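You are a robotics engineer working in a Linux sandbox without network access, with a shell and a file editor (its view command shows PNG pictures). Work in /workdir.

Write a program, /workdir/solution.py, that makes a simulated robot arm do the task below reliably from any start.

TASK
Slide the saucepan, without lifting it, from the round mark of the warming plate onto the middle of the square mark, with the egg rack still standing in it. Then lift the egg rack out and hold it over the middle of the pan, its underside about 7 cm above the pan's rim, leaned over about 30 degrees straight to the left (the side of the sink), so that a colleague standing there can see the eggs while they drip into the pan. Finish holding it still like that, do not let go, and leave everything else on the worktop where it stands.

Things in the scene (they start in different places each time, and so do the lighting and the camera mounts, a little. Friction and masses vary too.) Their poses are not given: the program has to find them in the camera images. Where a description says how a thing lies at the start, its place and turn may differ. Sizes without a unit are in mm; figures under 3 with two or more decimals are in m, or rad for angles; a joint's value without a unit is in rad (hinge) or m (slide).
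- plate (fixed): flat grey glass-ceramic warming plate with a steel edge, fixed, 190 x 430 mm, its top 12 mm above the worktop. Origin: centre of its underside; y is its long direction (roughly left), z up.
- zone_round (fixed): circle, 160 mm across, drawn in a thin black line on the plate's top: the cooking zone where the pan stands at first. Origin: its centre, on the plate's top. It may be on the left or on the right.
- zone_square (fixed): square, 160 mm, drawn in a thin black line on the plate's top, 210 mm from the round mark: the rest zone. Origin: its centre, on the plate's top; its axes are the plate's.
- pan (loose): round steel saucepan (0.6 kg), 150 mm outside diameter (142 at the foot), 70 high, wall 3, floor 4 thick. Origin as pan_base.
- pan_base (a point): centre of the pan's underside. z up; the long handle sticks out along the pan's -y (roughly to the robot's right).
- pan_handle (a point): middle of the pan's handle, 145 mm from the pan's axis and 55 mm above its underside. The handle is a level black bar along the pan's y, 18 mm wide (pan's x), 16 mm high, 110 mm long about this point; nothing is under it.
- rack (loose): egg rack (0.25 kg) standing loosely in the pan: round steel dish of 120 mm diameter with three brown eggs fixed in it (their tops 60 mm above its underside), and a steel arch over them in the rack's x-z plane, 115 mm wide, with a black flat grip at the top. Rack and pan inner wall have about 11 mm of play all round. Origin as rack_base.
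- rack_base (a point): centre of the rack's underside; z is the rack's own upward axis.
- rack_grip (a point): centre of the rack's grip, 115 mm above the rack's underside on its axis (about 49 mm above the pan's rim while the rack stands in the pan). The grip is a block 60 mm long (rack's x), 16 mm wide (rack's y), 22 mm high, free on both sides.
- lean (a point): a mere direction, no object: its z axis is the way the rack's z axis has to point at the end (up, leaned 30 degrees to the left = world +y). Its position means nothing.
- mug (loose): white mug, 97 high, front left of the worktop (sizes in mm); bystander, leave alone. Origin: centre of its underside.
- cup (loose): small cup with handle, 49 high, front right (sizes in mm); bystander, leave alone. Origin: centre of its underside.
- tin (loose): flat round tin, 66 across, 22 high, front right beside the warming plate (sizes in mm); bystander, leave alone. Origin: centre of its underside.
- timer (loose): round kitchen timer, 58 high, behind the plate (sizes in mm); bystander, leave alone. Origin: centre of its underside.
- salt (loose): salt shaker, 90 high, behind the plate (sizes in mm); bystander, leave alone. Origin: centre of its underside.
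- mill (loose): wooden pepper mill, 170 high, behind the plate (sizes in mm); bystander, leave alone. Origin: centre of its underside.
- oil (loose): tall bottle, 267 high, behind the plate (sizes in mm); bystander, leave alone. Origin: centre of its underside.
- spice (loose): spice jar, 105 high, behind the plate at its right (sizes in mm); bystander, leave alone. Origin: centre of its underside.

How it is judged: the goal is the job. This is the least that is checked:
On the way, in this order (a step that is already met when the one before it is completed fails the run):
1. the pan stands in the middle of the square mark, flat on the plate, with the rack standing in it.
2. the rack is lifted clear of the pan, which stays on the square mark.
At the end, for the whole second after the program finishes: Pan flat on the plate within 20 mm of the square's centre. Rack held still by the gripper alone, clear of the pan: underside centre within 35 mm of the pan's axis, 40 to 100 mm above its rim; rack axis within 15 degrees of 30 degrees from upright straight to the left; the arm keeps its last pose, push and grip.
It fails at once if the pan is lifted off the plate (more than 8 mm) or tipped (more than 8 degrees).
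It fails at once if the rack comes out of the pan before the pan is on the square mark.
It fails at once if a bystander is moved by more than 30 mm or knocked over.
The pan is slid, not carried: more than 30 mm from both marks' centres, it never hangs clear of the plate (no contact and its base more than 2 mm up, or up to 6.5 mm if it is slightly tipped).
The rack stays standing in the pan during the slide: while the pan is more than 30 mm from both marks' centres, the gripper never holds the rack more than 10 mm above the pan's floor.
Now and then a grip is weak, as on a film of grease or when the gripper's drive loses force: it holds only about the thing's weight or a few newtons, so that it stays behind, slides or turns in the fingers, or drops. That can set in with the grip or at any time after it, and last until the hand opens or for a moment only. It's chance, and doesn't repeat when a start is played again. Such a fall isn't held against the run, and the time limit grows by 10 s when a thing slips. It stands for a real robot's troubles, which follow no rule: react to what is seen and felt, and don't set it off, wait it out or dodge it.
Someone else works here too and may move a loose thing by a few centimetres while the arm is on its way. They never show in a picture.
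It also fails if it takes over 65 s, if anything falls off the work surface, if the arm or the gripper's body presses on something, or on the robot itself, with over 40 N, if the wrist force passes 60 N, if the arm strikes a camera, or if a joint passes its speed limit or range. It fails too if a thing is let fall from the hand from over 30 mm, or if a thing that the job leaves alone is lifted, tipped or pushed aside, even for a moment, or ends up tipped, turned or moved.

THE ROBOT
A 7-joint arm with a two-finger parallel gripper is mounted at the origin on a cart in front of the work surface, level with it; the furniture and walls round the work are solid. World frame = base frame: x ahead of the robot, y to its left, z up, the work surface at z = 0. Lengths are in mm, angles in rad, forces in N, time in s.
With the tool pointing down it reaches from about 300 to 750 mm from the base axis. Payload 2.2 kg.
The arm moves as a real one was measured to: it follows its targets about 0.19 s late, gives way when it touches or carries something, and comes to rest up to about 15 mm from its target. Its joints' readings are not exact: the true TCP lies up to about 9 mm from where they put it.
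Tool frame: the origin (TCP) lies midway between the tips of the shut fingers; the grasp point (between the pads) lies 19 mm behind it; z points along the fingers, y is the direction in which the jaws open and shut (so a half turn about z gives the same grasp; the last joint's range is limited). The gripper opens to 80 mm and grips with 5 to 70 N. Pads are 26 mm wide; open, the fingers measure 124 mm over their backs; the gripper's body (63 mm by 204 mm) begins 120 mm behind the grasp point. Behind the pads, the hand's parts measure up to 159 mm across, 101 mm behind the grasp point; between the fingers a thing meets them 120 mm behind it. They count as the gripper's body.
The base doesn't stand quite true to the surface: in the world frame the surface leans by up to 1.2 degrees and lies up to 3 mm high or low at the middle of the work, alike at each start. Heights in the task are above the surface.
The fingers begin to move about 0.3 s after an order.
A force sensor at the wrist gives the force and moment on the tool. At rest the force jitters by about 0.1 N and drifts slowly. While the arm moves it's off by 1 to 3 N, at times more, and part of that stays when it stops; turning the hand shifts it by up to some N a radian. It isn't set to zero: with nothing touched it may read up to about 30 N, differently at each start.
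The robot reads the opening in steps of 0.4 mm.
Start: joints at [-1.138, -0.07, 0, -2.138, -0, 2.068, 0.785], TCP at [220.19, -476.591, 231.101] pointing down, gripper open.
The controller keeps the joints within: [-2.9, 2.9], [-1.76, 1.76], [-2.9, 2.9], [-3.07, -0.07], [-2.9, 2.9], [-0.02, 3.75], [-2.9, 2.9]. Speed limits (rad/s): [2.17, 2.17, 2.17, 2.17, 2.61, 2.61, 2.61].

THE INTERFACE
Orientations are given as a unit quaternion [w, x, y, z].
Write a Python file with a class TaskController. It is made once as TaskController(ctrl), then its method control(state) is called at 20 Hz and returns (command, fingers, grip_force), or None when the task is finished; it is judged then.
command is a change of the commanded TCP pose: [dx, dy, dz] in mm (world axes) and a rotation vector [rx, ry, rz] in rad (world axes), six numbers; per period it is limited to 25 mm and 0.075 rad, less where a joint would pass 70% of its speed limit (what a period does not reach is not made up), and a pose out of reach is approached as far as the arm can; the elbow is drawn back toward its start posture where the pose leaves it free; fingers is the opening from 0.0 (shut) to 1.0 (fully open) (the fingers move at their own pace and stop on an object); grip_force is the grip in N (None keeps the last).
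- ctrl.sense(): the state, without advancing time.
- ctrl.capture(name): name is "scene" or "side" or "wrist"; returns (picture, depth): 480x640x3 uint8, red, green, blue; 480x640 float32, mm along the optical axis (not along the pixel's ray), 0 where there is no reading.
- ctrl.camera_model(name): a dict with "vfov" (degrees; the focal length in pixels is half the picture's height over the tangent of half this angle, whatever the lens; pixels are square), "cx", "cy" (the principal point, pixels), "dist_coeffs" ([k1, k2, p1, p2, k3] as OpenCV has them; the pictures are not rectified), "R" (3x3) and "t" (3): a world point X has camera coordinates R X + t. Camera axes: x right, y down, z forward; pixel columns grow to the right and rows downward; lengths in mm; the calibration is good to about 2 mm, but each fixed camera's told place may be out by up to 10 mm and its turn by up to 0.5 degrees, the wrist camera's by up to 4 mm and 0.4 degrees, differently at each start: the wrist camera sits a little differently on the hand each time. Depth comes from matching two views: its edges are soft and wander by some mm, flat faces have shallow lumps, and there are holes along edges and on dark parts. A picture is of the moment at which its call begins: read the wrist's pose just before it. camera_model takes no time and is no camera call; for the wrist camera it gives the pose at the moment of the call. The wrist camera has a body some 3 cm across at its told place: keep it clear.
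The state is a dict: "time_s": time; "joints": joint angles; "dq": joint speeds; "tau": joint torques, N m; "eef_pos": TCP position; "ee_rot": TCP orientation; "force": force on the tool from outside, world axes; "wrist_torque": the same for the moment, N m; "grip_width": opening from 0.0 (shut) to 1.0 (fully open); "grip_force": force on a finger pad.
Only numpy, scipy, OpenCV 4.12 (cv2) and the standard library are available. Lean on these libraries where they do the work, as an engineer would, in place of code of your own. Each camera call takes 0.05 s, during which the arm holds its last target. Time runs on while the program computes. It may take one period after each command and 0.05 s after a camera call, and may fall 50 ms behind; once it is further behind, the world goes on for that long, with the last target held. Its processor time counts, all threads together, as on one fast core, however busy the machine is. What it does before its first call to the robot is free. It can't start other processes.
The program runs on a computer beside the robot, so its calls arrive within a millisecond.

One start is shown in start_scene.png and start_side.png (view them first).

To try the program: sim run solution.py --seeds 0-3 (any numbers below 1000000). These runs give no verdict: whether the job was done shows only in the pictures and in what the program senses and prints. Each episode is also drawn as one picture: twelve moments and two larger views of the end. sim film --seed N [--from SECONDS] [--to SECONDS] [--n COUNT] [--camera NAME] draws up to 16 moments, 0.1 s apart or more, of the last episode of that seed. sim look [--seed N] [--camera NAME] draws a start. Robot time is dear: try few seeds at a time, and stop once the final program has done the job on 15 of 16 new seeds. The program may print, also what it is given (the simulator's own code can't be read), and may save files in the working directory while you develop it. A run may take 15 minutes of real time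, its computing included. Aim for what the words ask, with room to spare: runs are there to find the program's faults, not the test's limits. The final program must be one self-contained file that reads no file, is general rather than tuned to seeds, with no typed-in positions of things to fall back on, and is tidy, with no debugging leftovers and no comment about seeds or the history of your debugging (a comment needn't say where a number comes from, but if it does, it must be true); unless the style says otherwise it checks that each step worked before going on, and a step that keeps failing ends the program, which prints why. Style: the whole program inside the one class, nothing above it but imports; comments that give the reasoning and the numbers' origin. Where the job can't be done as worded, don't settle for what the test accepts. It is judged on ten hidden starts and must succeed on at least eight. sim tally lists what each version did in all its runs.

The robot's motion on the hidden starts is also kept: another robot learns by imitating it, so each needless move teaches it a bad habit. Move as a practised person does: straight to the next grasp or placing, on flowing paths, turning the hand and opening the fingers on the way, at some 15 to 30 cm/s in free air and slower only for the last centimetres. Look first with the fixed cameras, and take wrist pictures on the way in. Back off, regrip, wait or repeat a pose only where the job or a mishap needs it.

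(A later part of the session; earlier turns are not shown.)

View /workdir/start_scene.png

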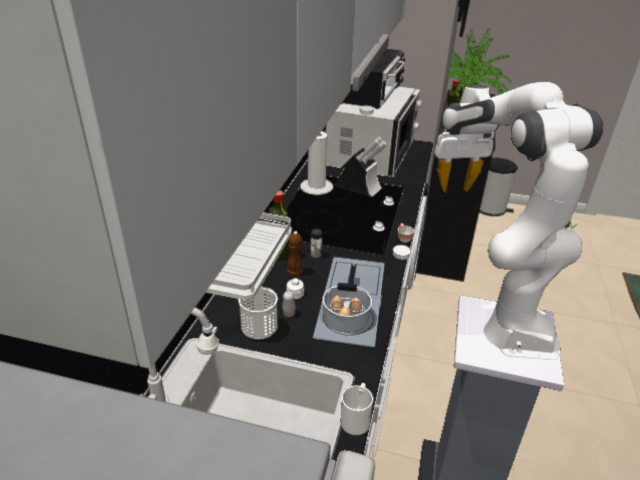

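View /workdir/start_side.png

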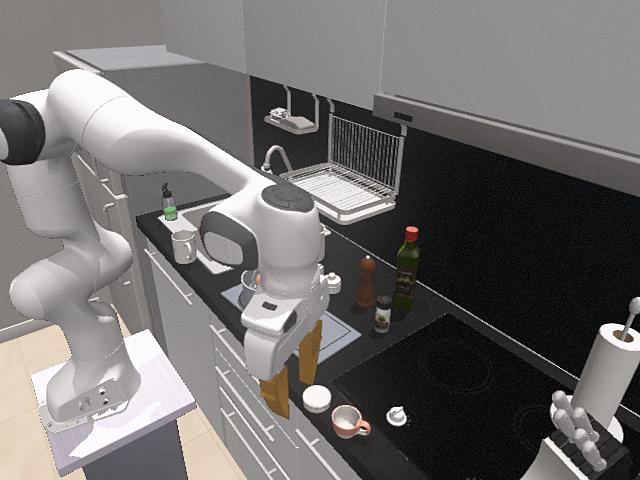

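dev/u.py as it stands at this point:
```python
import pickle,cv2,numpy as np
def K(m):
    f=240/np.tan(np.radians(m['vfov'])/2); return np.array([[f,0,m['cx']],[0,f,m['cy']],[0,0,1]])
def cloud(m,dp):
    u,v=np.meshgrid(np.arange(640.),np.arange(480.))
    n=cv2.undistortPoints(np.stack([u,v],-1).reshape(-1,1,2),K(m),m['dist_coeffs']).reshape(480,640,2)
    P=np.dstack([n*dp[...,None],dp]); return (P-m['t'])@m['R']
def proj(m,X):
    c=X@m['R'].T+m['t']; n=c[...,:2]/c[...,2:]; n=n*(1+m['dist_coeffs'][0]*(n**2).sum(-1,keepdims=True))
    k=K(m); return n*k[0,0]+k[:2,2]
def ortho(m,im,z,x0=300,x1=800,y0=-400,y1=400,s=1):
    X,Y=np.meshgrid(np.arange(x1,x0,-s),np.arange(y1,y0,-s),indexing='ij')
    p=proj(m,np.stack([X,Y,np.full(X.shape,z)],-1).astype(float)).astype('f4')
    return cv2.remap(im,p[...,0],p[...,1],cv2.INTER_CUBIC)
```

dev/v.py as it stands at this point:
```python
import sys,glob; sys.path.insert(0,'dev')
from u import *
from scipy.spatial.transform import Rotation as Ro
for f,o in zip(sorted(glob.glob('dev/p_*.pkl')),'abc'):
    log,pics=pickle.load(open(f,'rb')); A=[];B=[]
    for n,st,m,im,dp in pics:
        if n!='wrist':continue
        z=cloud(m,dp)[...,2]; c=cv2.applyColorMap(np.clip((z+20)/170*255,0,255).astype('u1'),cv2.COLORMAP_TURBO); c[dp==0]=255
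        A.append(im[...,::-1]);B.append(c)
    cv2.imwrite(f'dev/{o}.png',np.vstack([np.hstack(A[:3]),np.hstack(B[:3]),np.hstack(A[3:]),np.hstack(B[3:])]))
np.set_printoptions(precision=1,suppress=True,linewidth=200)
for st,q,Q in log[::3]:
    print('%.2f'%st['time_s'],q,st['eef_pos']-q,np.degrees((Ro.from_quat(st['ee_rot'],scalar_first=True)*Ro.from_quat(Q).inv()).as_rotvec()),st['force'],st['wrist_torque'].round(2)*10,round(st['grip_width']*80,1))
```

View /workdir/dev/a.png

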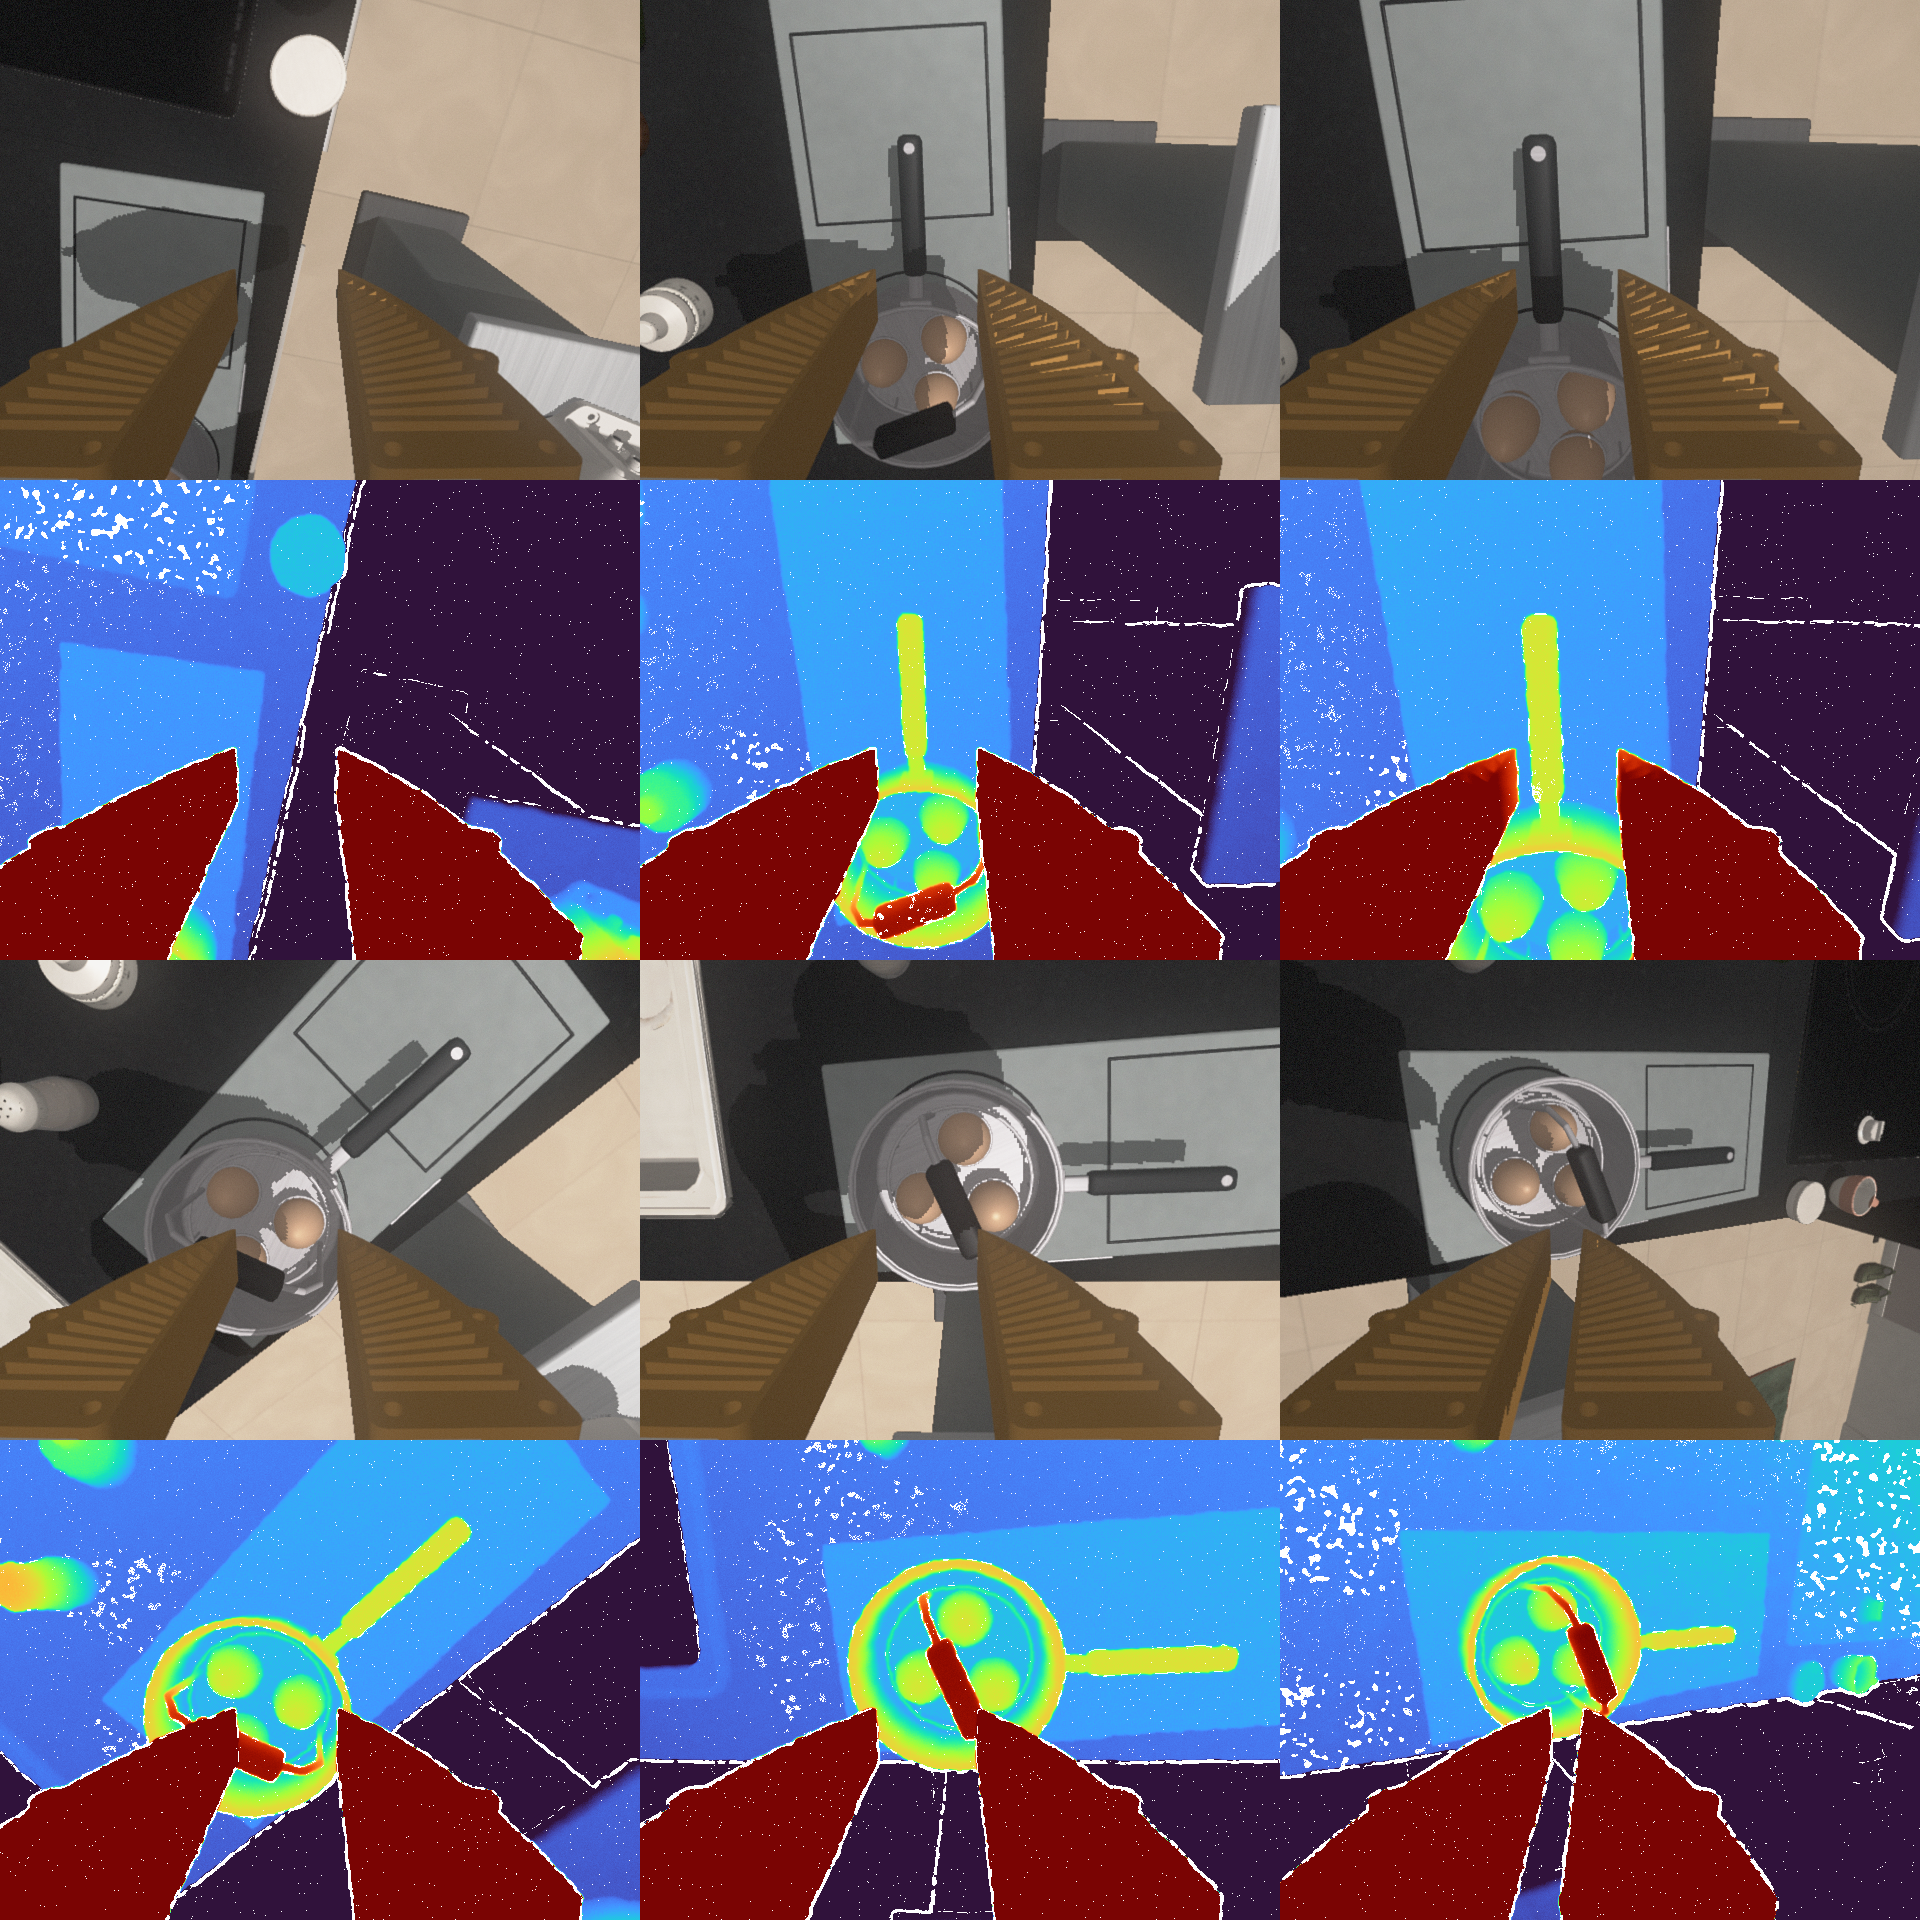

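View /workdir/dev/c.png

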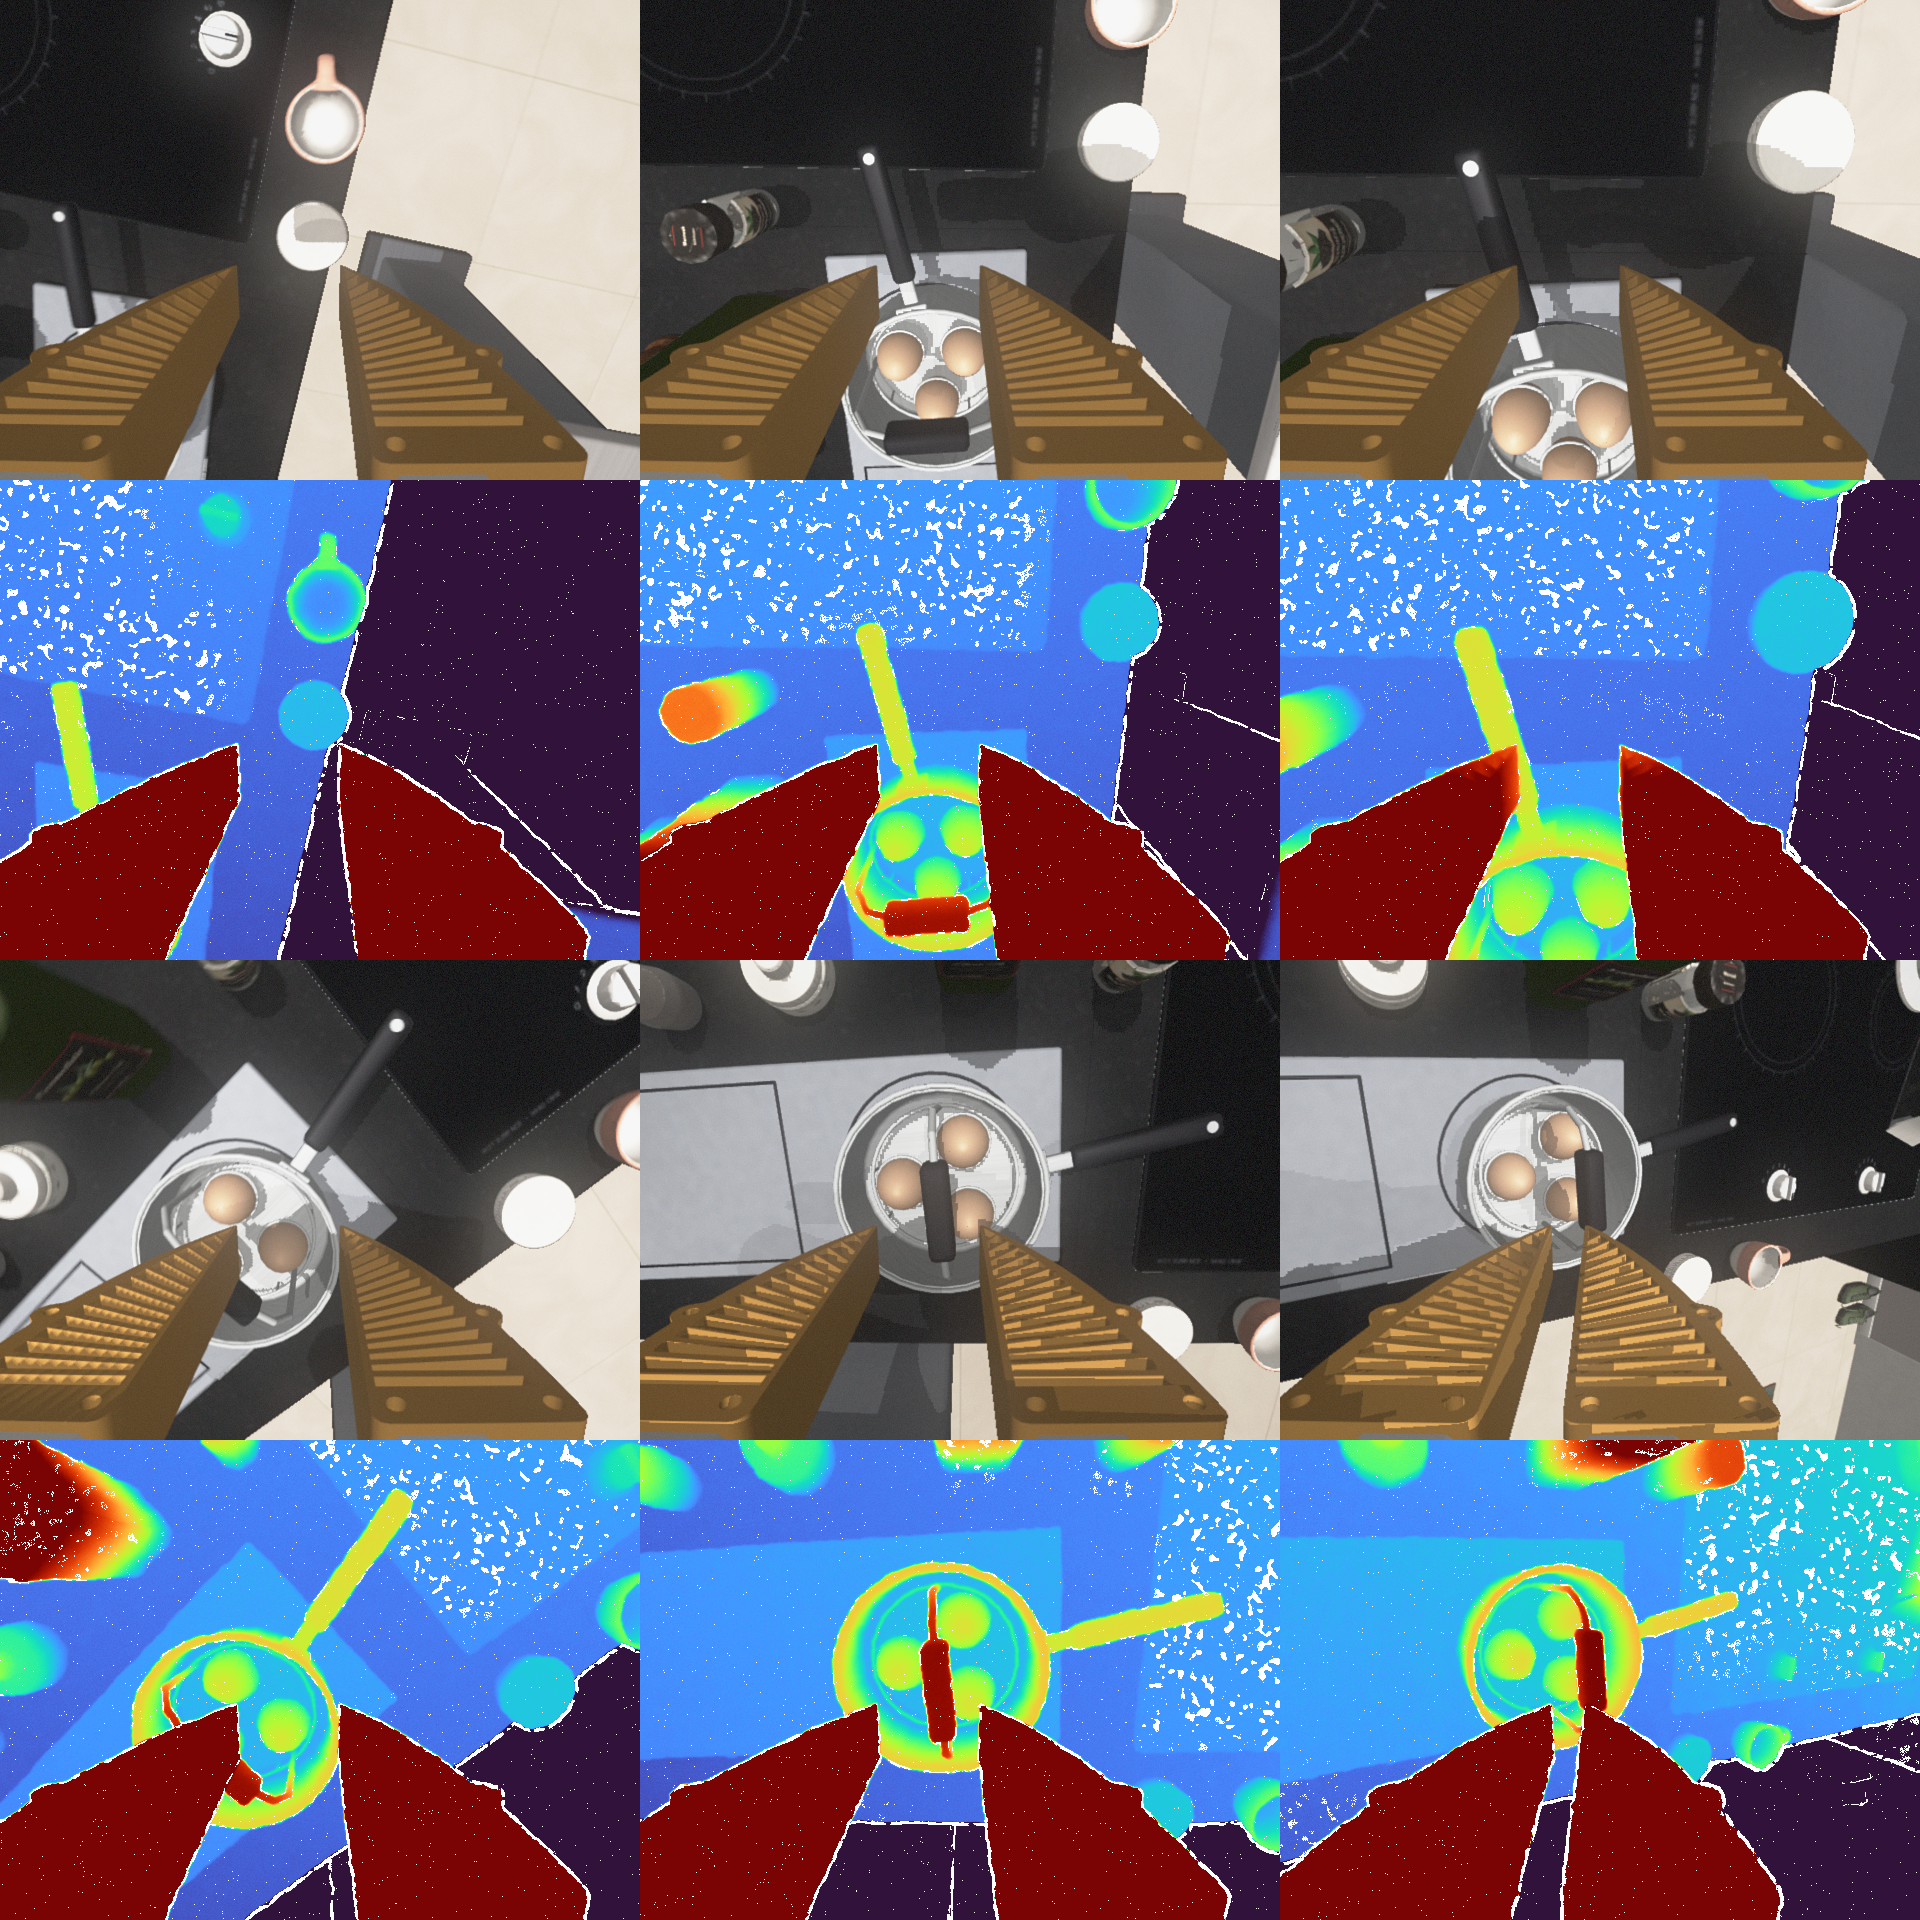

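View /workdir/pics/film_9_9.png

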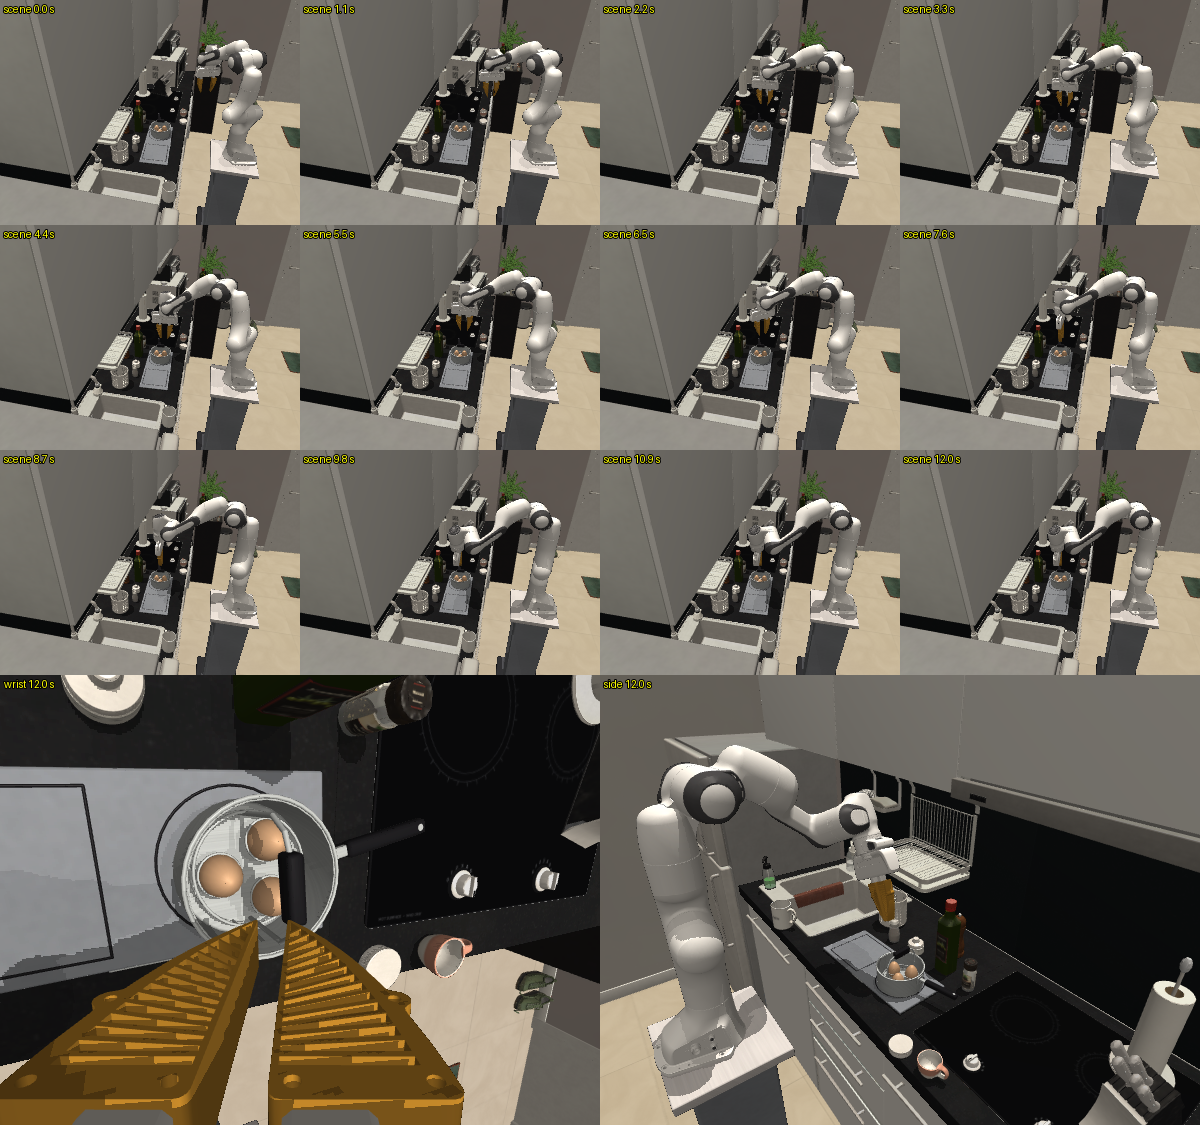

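```bash
cd /workdir; cat > dev/v.py <<'E'
import sys,glob; sys.path.insert(0,'dev')
from u import *
from scipy.spatial.transform import Rotation as Ro
np.set_printoptions(precision=2,suppress=True,linewidth=200)
def scat(a,b,col,ra,rb,s=3):
    im=np.full((int((rb[1]-rb[0])*s),int((ra[1]-ra[0])*s),3),255,'u1')
    for g in range(-400,1200,20):
        cv2.line(im,(int((g-ra[0])*s),0),(int((g-ra[0])*s),9999),(120,)*3 if g%100==0 else (220,)*3); cv2.line(im,(0,int((rb[1]-g)*s)),(9999,int((rb[1]-g)*s)),(120,)*3 if g%100==0 else (220,)*3)
    i=((rb[1]-b)*s).astype(int);j=((a-ra[0])*s).astype(int);k=(i>=0)&(j>=0)&(i<im.shape[0])&(j<im.shape[1]); im[i[k],j[k]]=col[k]; return im
def cm(v,a,b): return cv2.applyColorMap(np.clip((v-a)/(b-a)*255,0,255).astype('u1')[:,None],cv2.COLORMAP_TURBO)[:,0]
rows=[];fr=[]
for f in sorted(glob.glob('dev/p_*.pkl')):
    log,pics=pickle.load(open(f,'rb')); W=[p for p in pics if p[0]=='wrist']
    n,st,m,im,dp=W[4]; P=cloud(m,dp)[dp>0]; R=Ro.from_quat(st['ee_rot'],scalar_first=True).as_matrix(); T=(P-st['eef_pos'])@R
    F=T[(T[:,2]<8)&(abs(T[:,0])<40)&(abs(T[:,1])<90)]
    fr.append(np.hstack([scat(F[:,1],-F[:,2],cm(F[:,0],-20,20),(-80,80),(-10,130)),scat(F[:,0],-F[:,2],cm(F[:,1],-60,60),(-40,40),(-10,130))]))
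    for lo,hi in((-20,-5),(-50,-35),(-90,-75)):
        g=F[(F[:,2]>lo)&(F[:,2]<hi)]; print('  fingers',lo,np.percentile(g[g[:,1]>0,1],[2,98]),np.percentile(g[g[:,1]<0,1],[2,98]),np.percentile(g[:,0],[50,80]))
    P=P[T[:,2]>10]; Q=P[(abs(P[:,2]-13)<6)&(abs(P[:,0]-st['eef_pos'][0])<60)&(abs(P[:,1])<180)]
    for _ in range(4):
        c=np.linalg.lstsq(np.c_[Q[:,0]-500,Q[:,1],np.ones(len(Q))],Q[:,2],rcond=None)[0]; r=Q[:,2]-np.c_[Q[:,0]-500,Q[:,1],np.ones(len(Q))]@c; Q=Q[abs(r)<2*r.std()]
    print('plane',np.degrees(c[:2]),c[2],r.std())
    nn=np.r_[-c[:2],1]; A=Ro.align_vectors([nn],[[0,0,1]])[0].as_matrix(); P=(P-[500,0,c[2]])@A
    G=P[(P[:,2]>124)&(P[:,2]<140)&(abs(P[:,0])<100)]; (cx,cy),(w,h),a=cv2.minAreaRect(G[:,:2].astype('f4')); v=np.linalg.svd(G[:,:2]-G[:,:2].mean(0),full_matrices=False)[2][0]; v*=np.sign(v[0]); print(w,h,np.median(G[:,2]))
    L=(P-[cx,cy,4])@np.array([[v[0],-v[1],0],[v[1],v[0],0],[0,0,1]]); L=L[np.hypot(L[:,0],L[:,1])<85]; L=L[np.argsort(L[:,2])]
    a=L[abs(L[:,1])<9]
    rows.append(np.hstack([scat(L[:,0],L[:,1],cm(L[:,2],0,130),(-90,90),(-90,90)),scat(a[:,0],a[:,2],cm(a[:,1],-9,9),(-90,90),(-20,160)),scat(L[:,1],L[:,2],cm(L[:,0],-70,70),(-90,90),(-20,160))]))
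    E=L[(L[:,2]>48)&(L[:,2]<62)&(np.hypot(L[:,0],L[:,1])<48)]
    for s in ([0,32],[28,-16],[-28,-16]):
        e=E[np.linalg.norm(E[:,:2]-s,axis=1)<22]; print('  egg',e.mean(0),np.percentile(e[:,2],97))
cv2.imwrite('dev/a.png',np.vstack(rows)); 
d=pickle.load(open('dev/g0.pkl','rb')); o=[]
for n in('scene','side'):
    m,im,dp=d[n]; P=cloud(m,dp)[dp>0]; P=P[(abs(P[:,1])<450)&(P[:,0]>380)]; o.append(scat(P[:,0],P[:,2],cm(P[:,1],-450,450),(300,1020),(-50,800),1))
cv2.imwrite('dev/b.png',np.vstack([np.hstack(fr[:2]),np.hstack(o)]))
E
python3 dev/v.py
```

View /workdir/dev/a.png

View /workdir/dev/b.png

```text
  fingers -20 [24.67 47.91] [-43.4  -22.42] [ 7.86 10.15]
  fingers -50 [24.59 54.12] [-49.51 -22.56] [ 8.88 10.3 ]
  fingers -90 [25.06 63.45] [-60.08 -22.33] [ 9.87 10.55]
plane [ 0.98 -0.61] 16.793680479791703 0.5908076127225783
179.37060546875 79.42926788330078 129.80727880711234
  egg [10.34 27.35 54.75] 59.25831490615659
  egg [ 36.03 -19.96  54.18] 59.41655418092412
  egg [-18.   -22.42  55.05] 59.351450726103955
  fingers -20 [24.11 47.59] [-46.21 -23.25] [ 9.48 11.89]
  fingers -50 [24.08 48.66] [-48.49 -23.19] [10.56 11.99]
  fingers -90 [24.16 62.66] [-60.95 -23.1 ] [11.88 12.53]
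plane [ 0.52 -0.63] 17.00966227087238 0.5198819445628772
305.5990295410156 92.48602294921875 129.89125366362364
  egg [12.76 25.59 54.27] 59.09969768281298
  egg [ 36.49 -20.24  51.82] 60.57573076248683
  egg [-18.88 -25.93  54.87] 61.284375156916184
  fingers -20 [25.63 51.69] [-40.47 -21.71] [ 9.66 11.97]
  fingers -50 [25.46 51.09] [-53.81 -21.87] [10.51 11.92]
  fingers -90 [25.54 63.88] [-59.81 -21.81] [11.51 12.15]
plane [ 0.94 -1.12] 12.853920982792147 0.6113788230607566
321.9334716796875 113.34578704833984 129.82276444855202
  egg [16.52 28.72 53.67] 58.40634664777271
  egg [ 18.91 -18.74  50.93] 59.358277689091565
  egg [-14.26 -20.25  54.85] 60.072859391409
```

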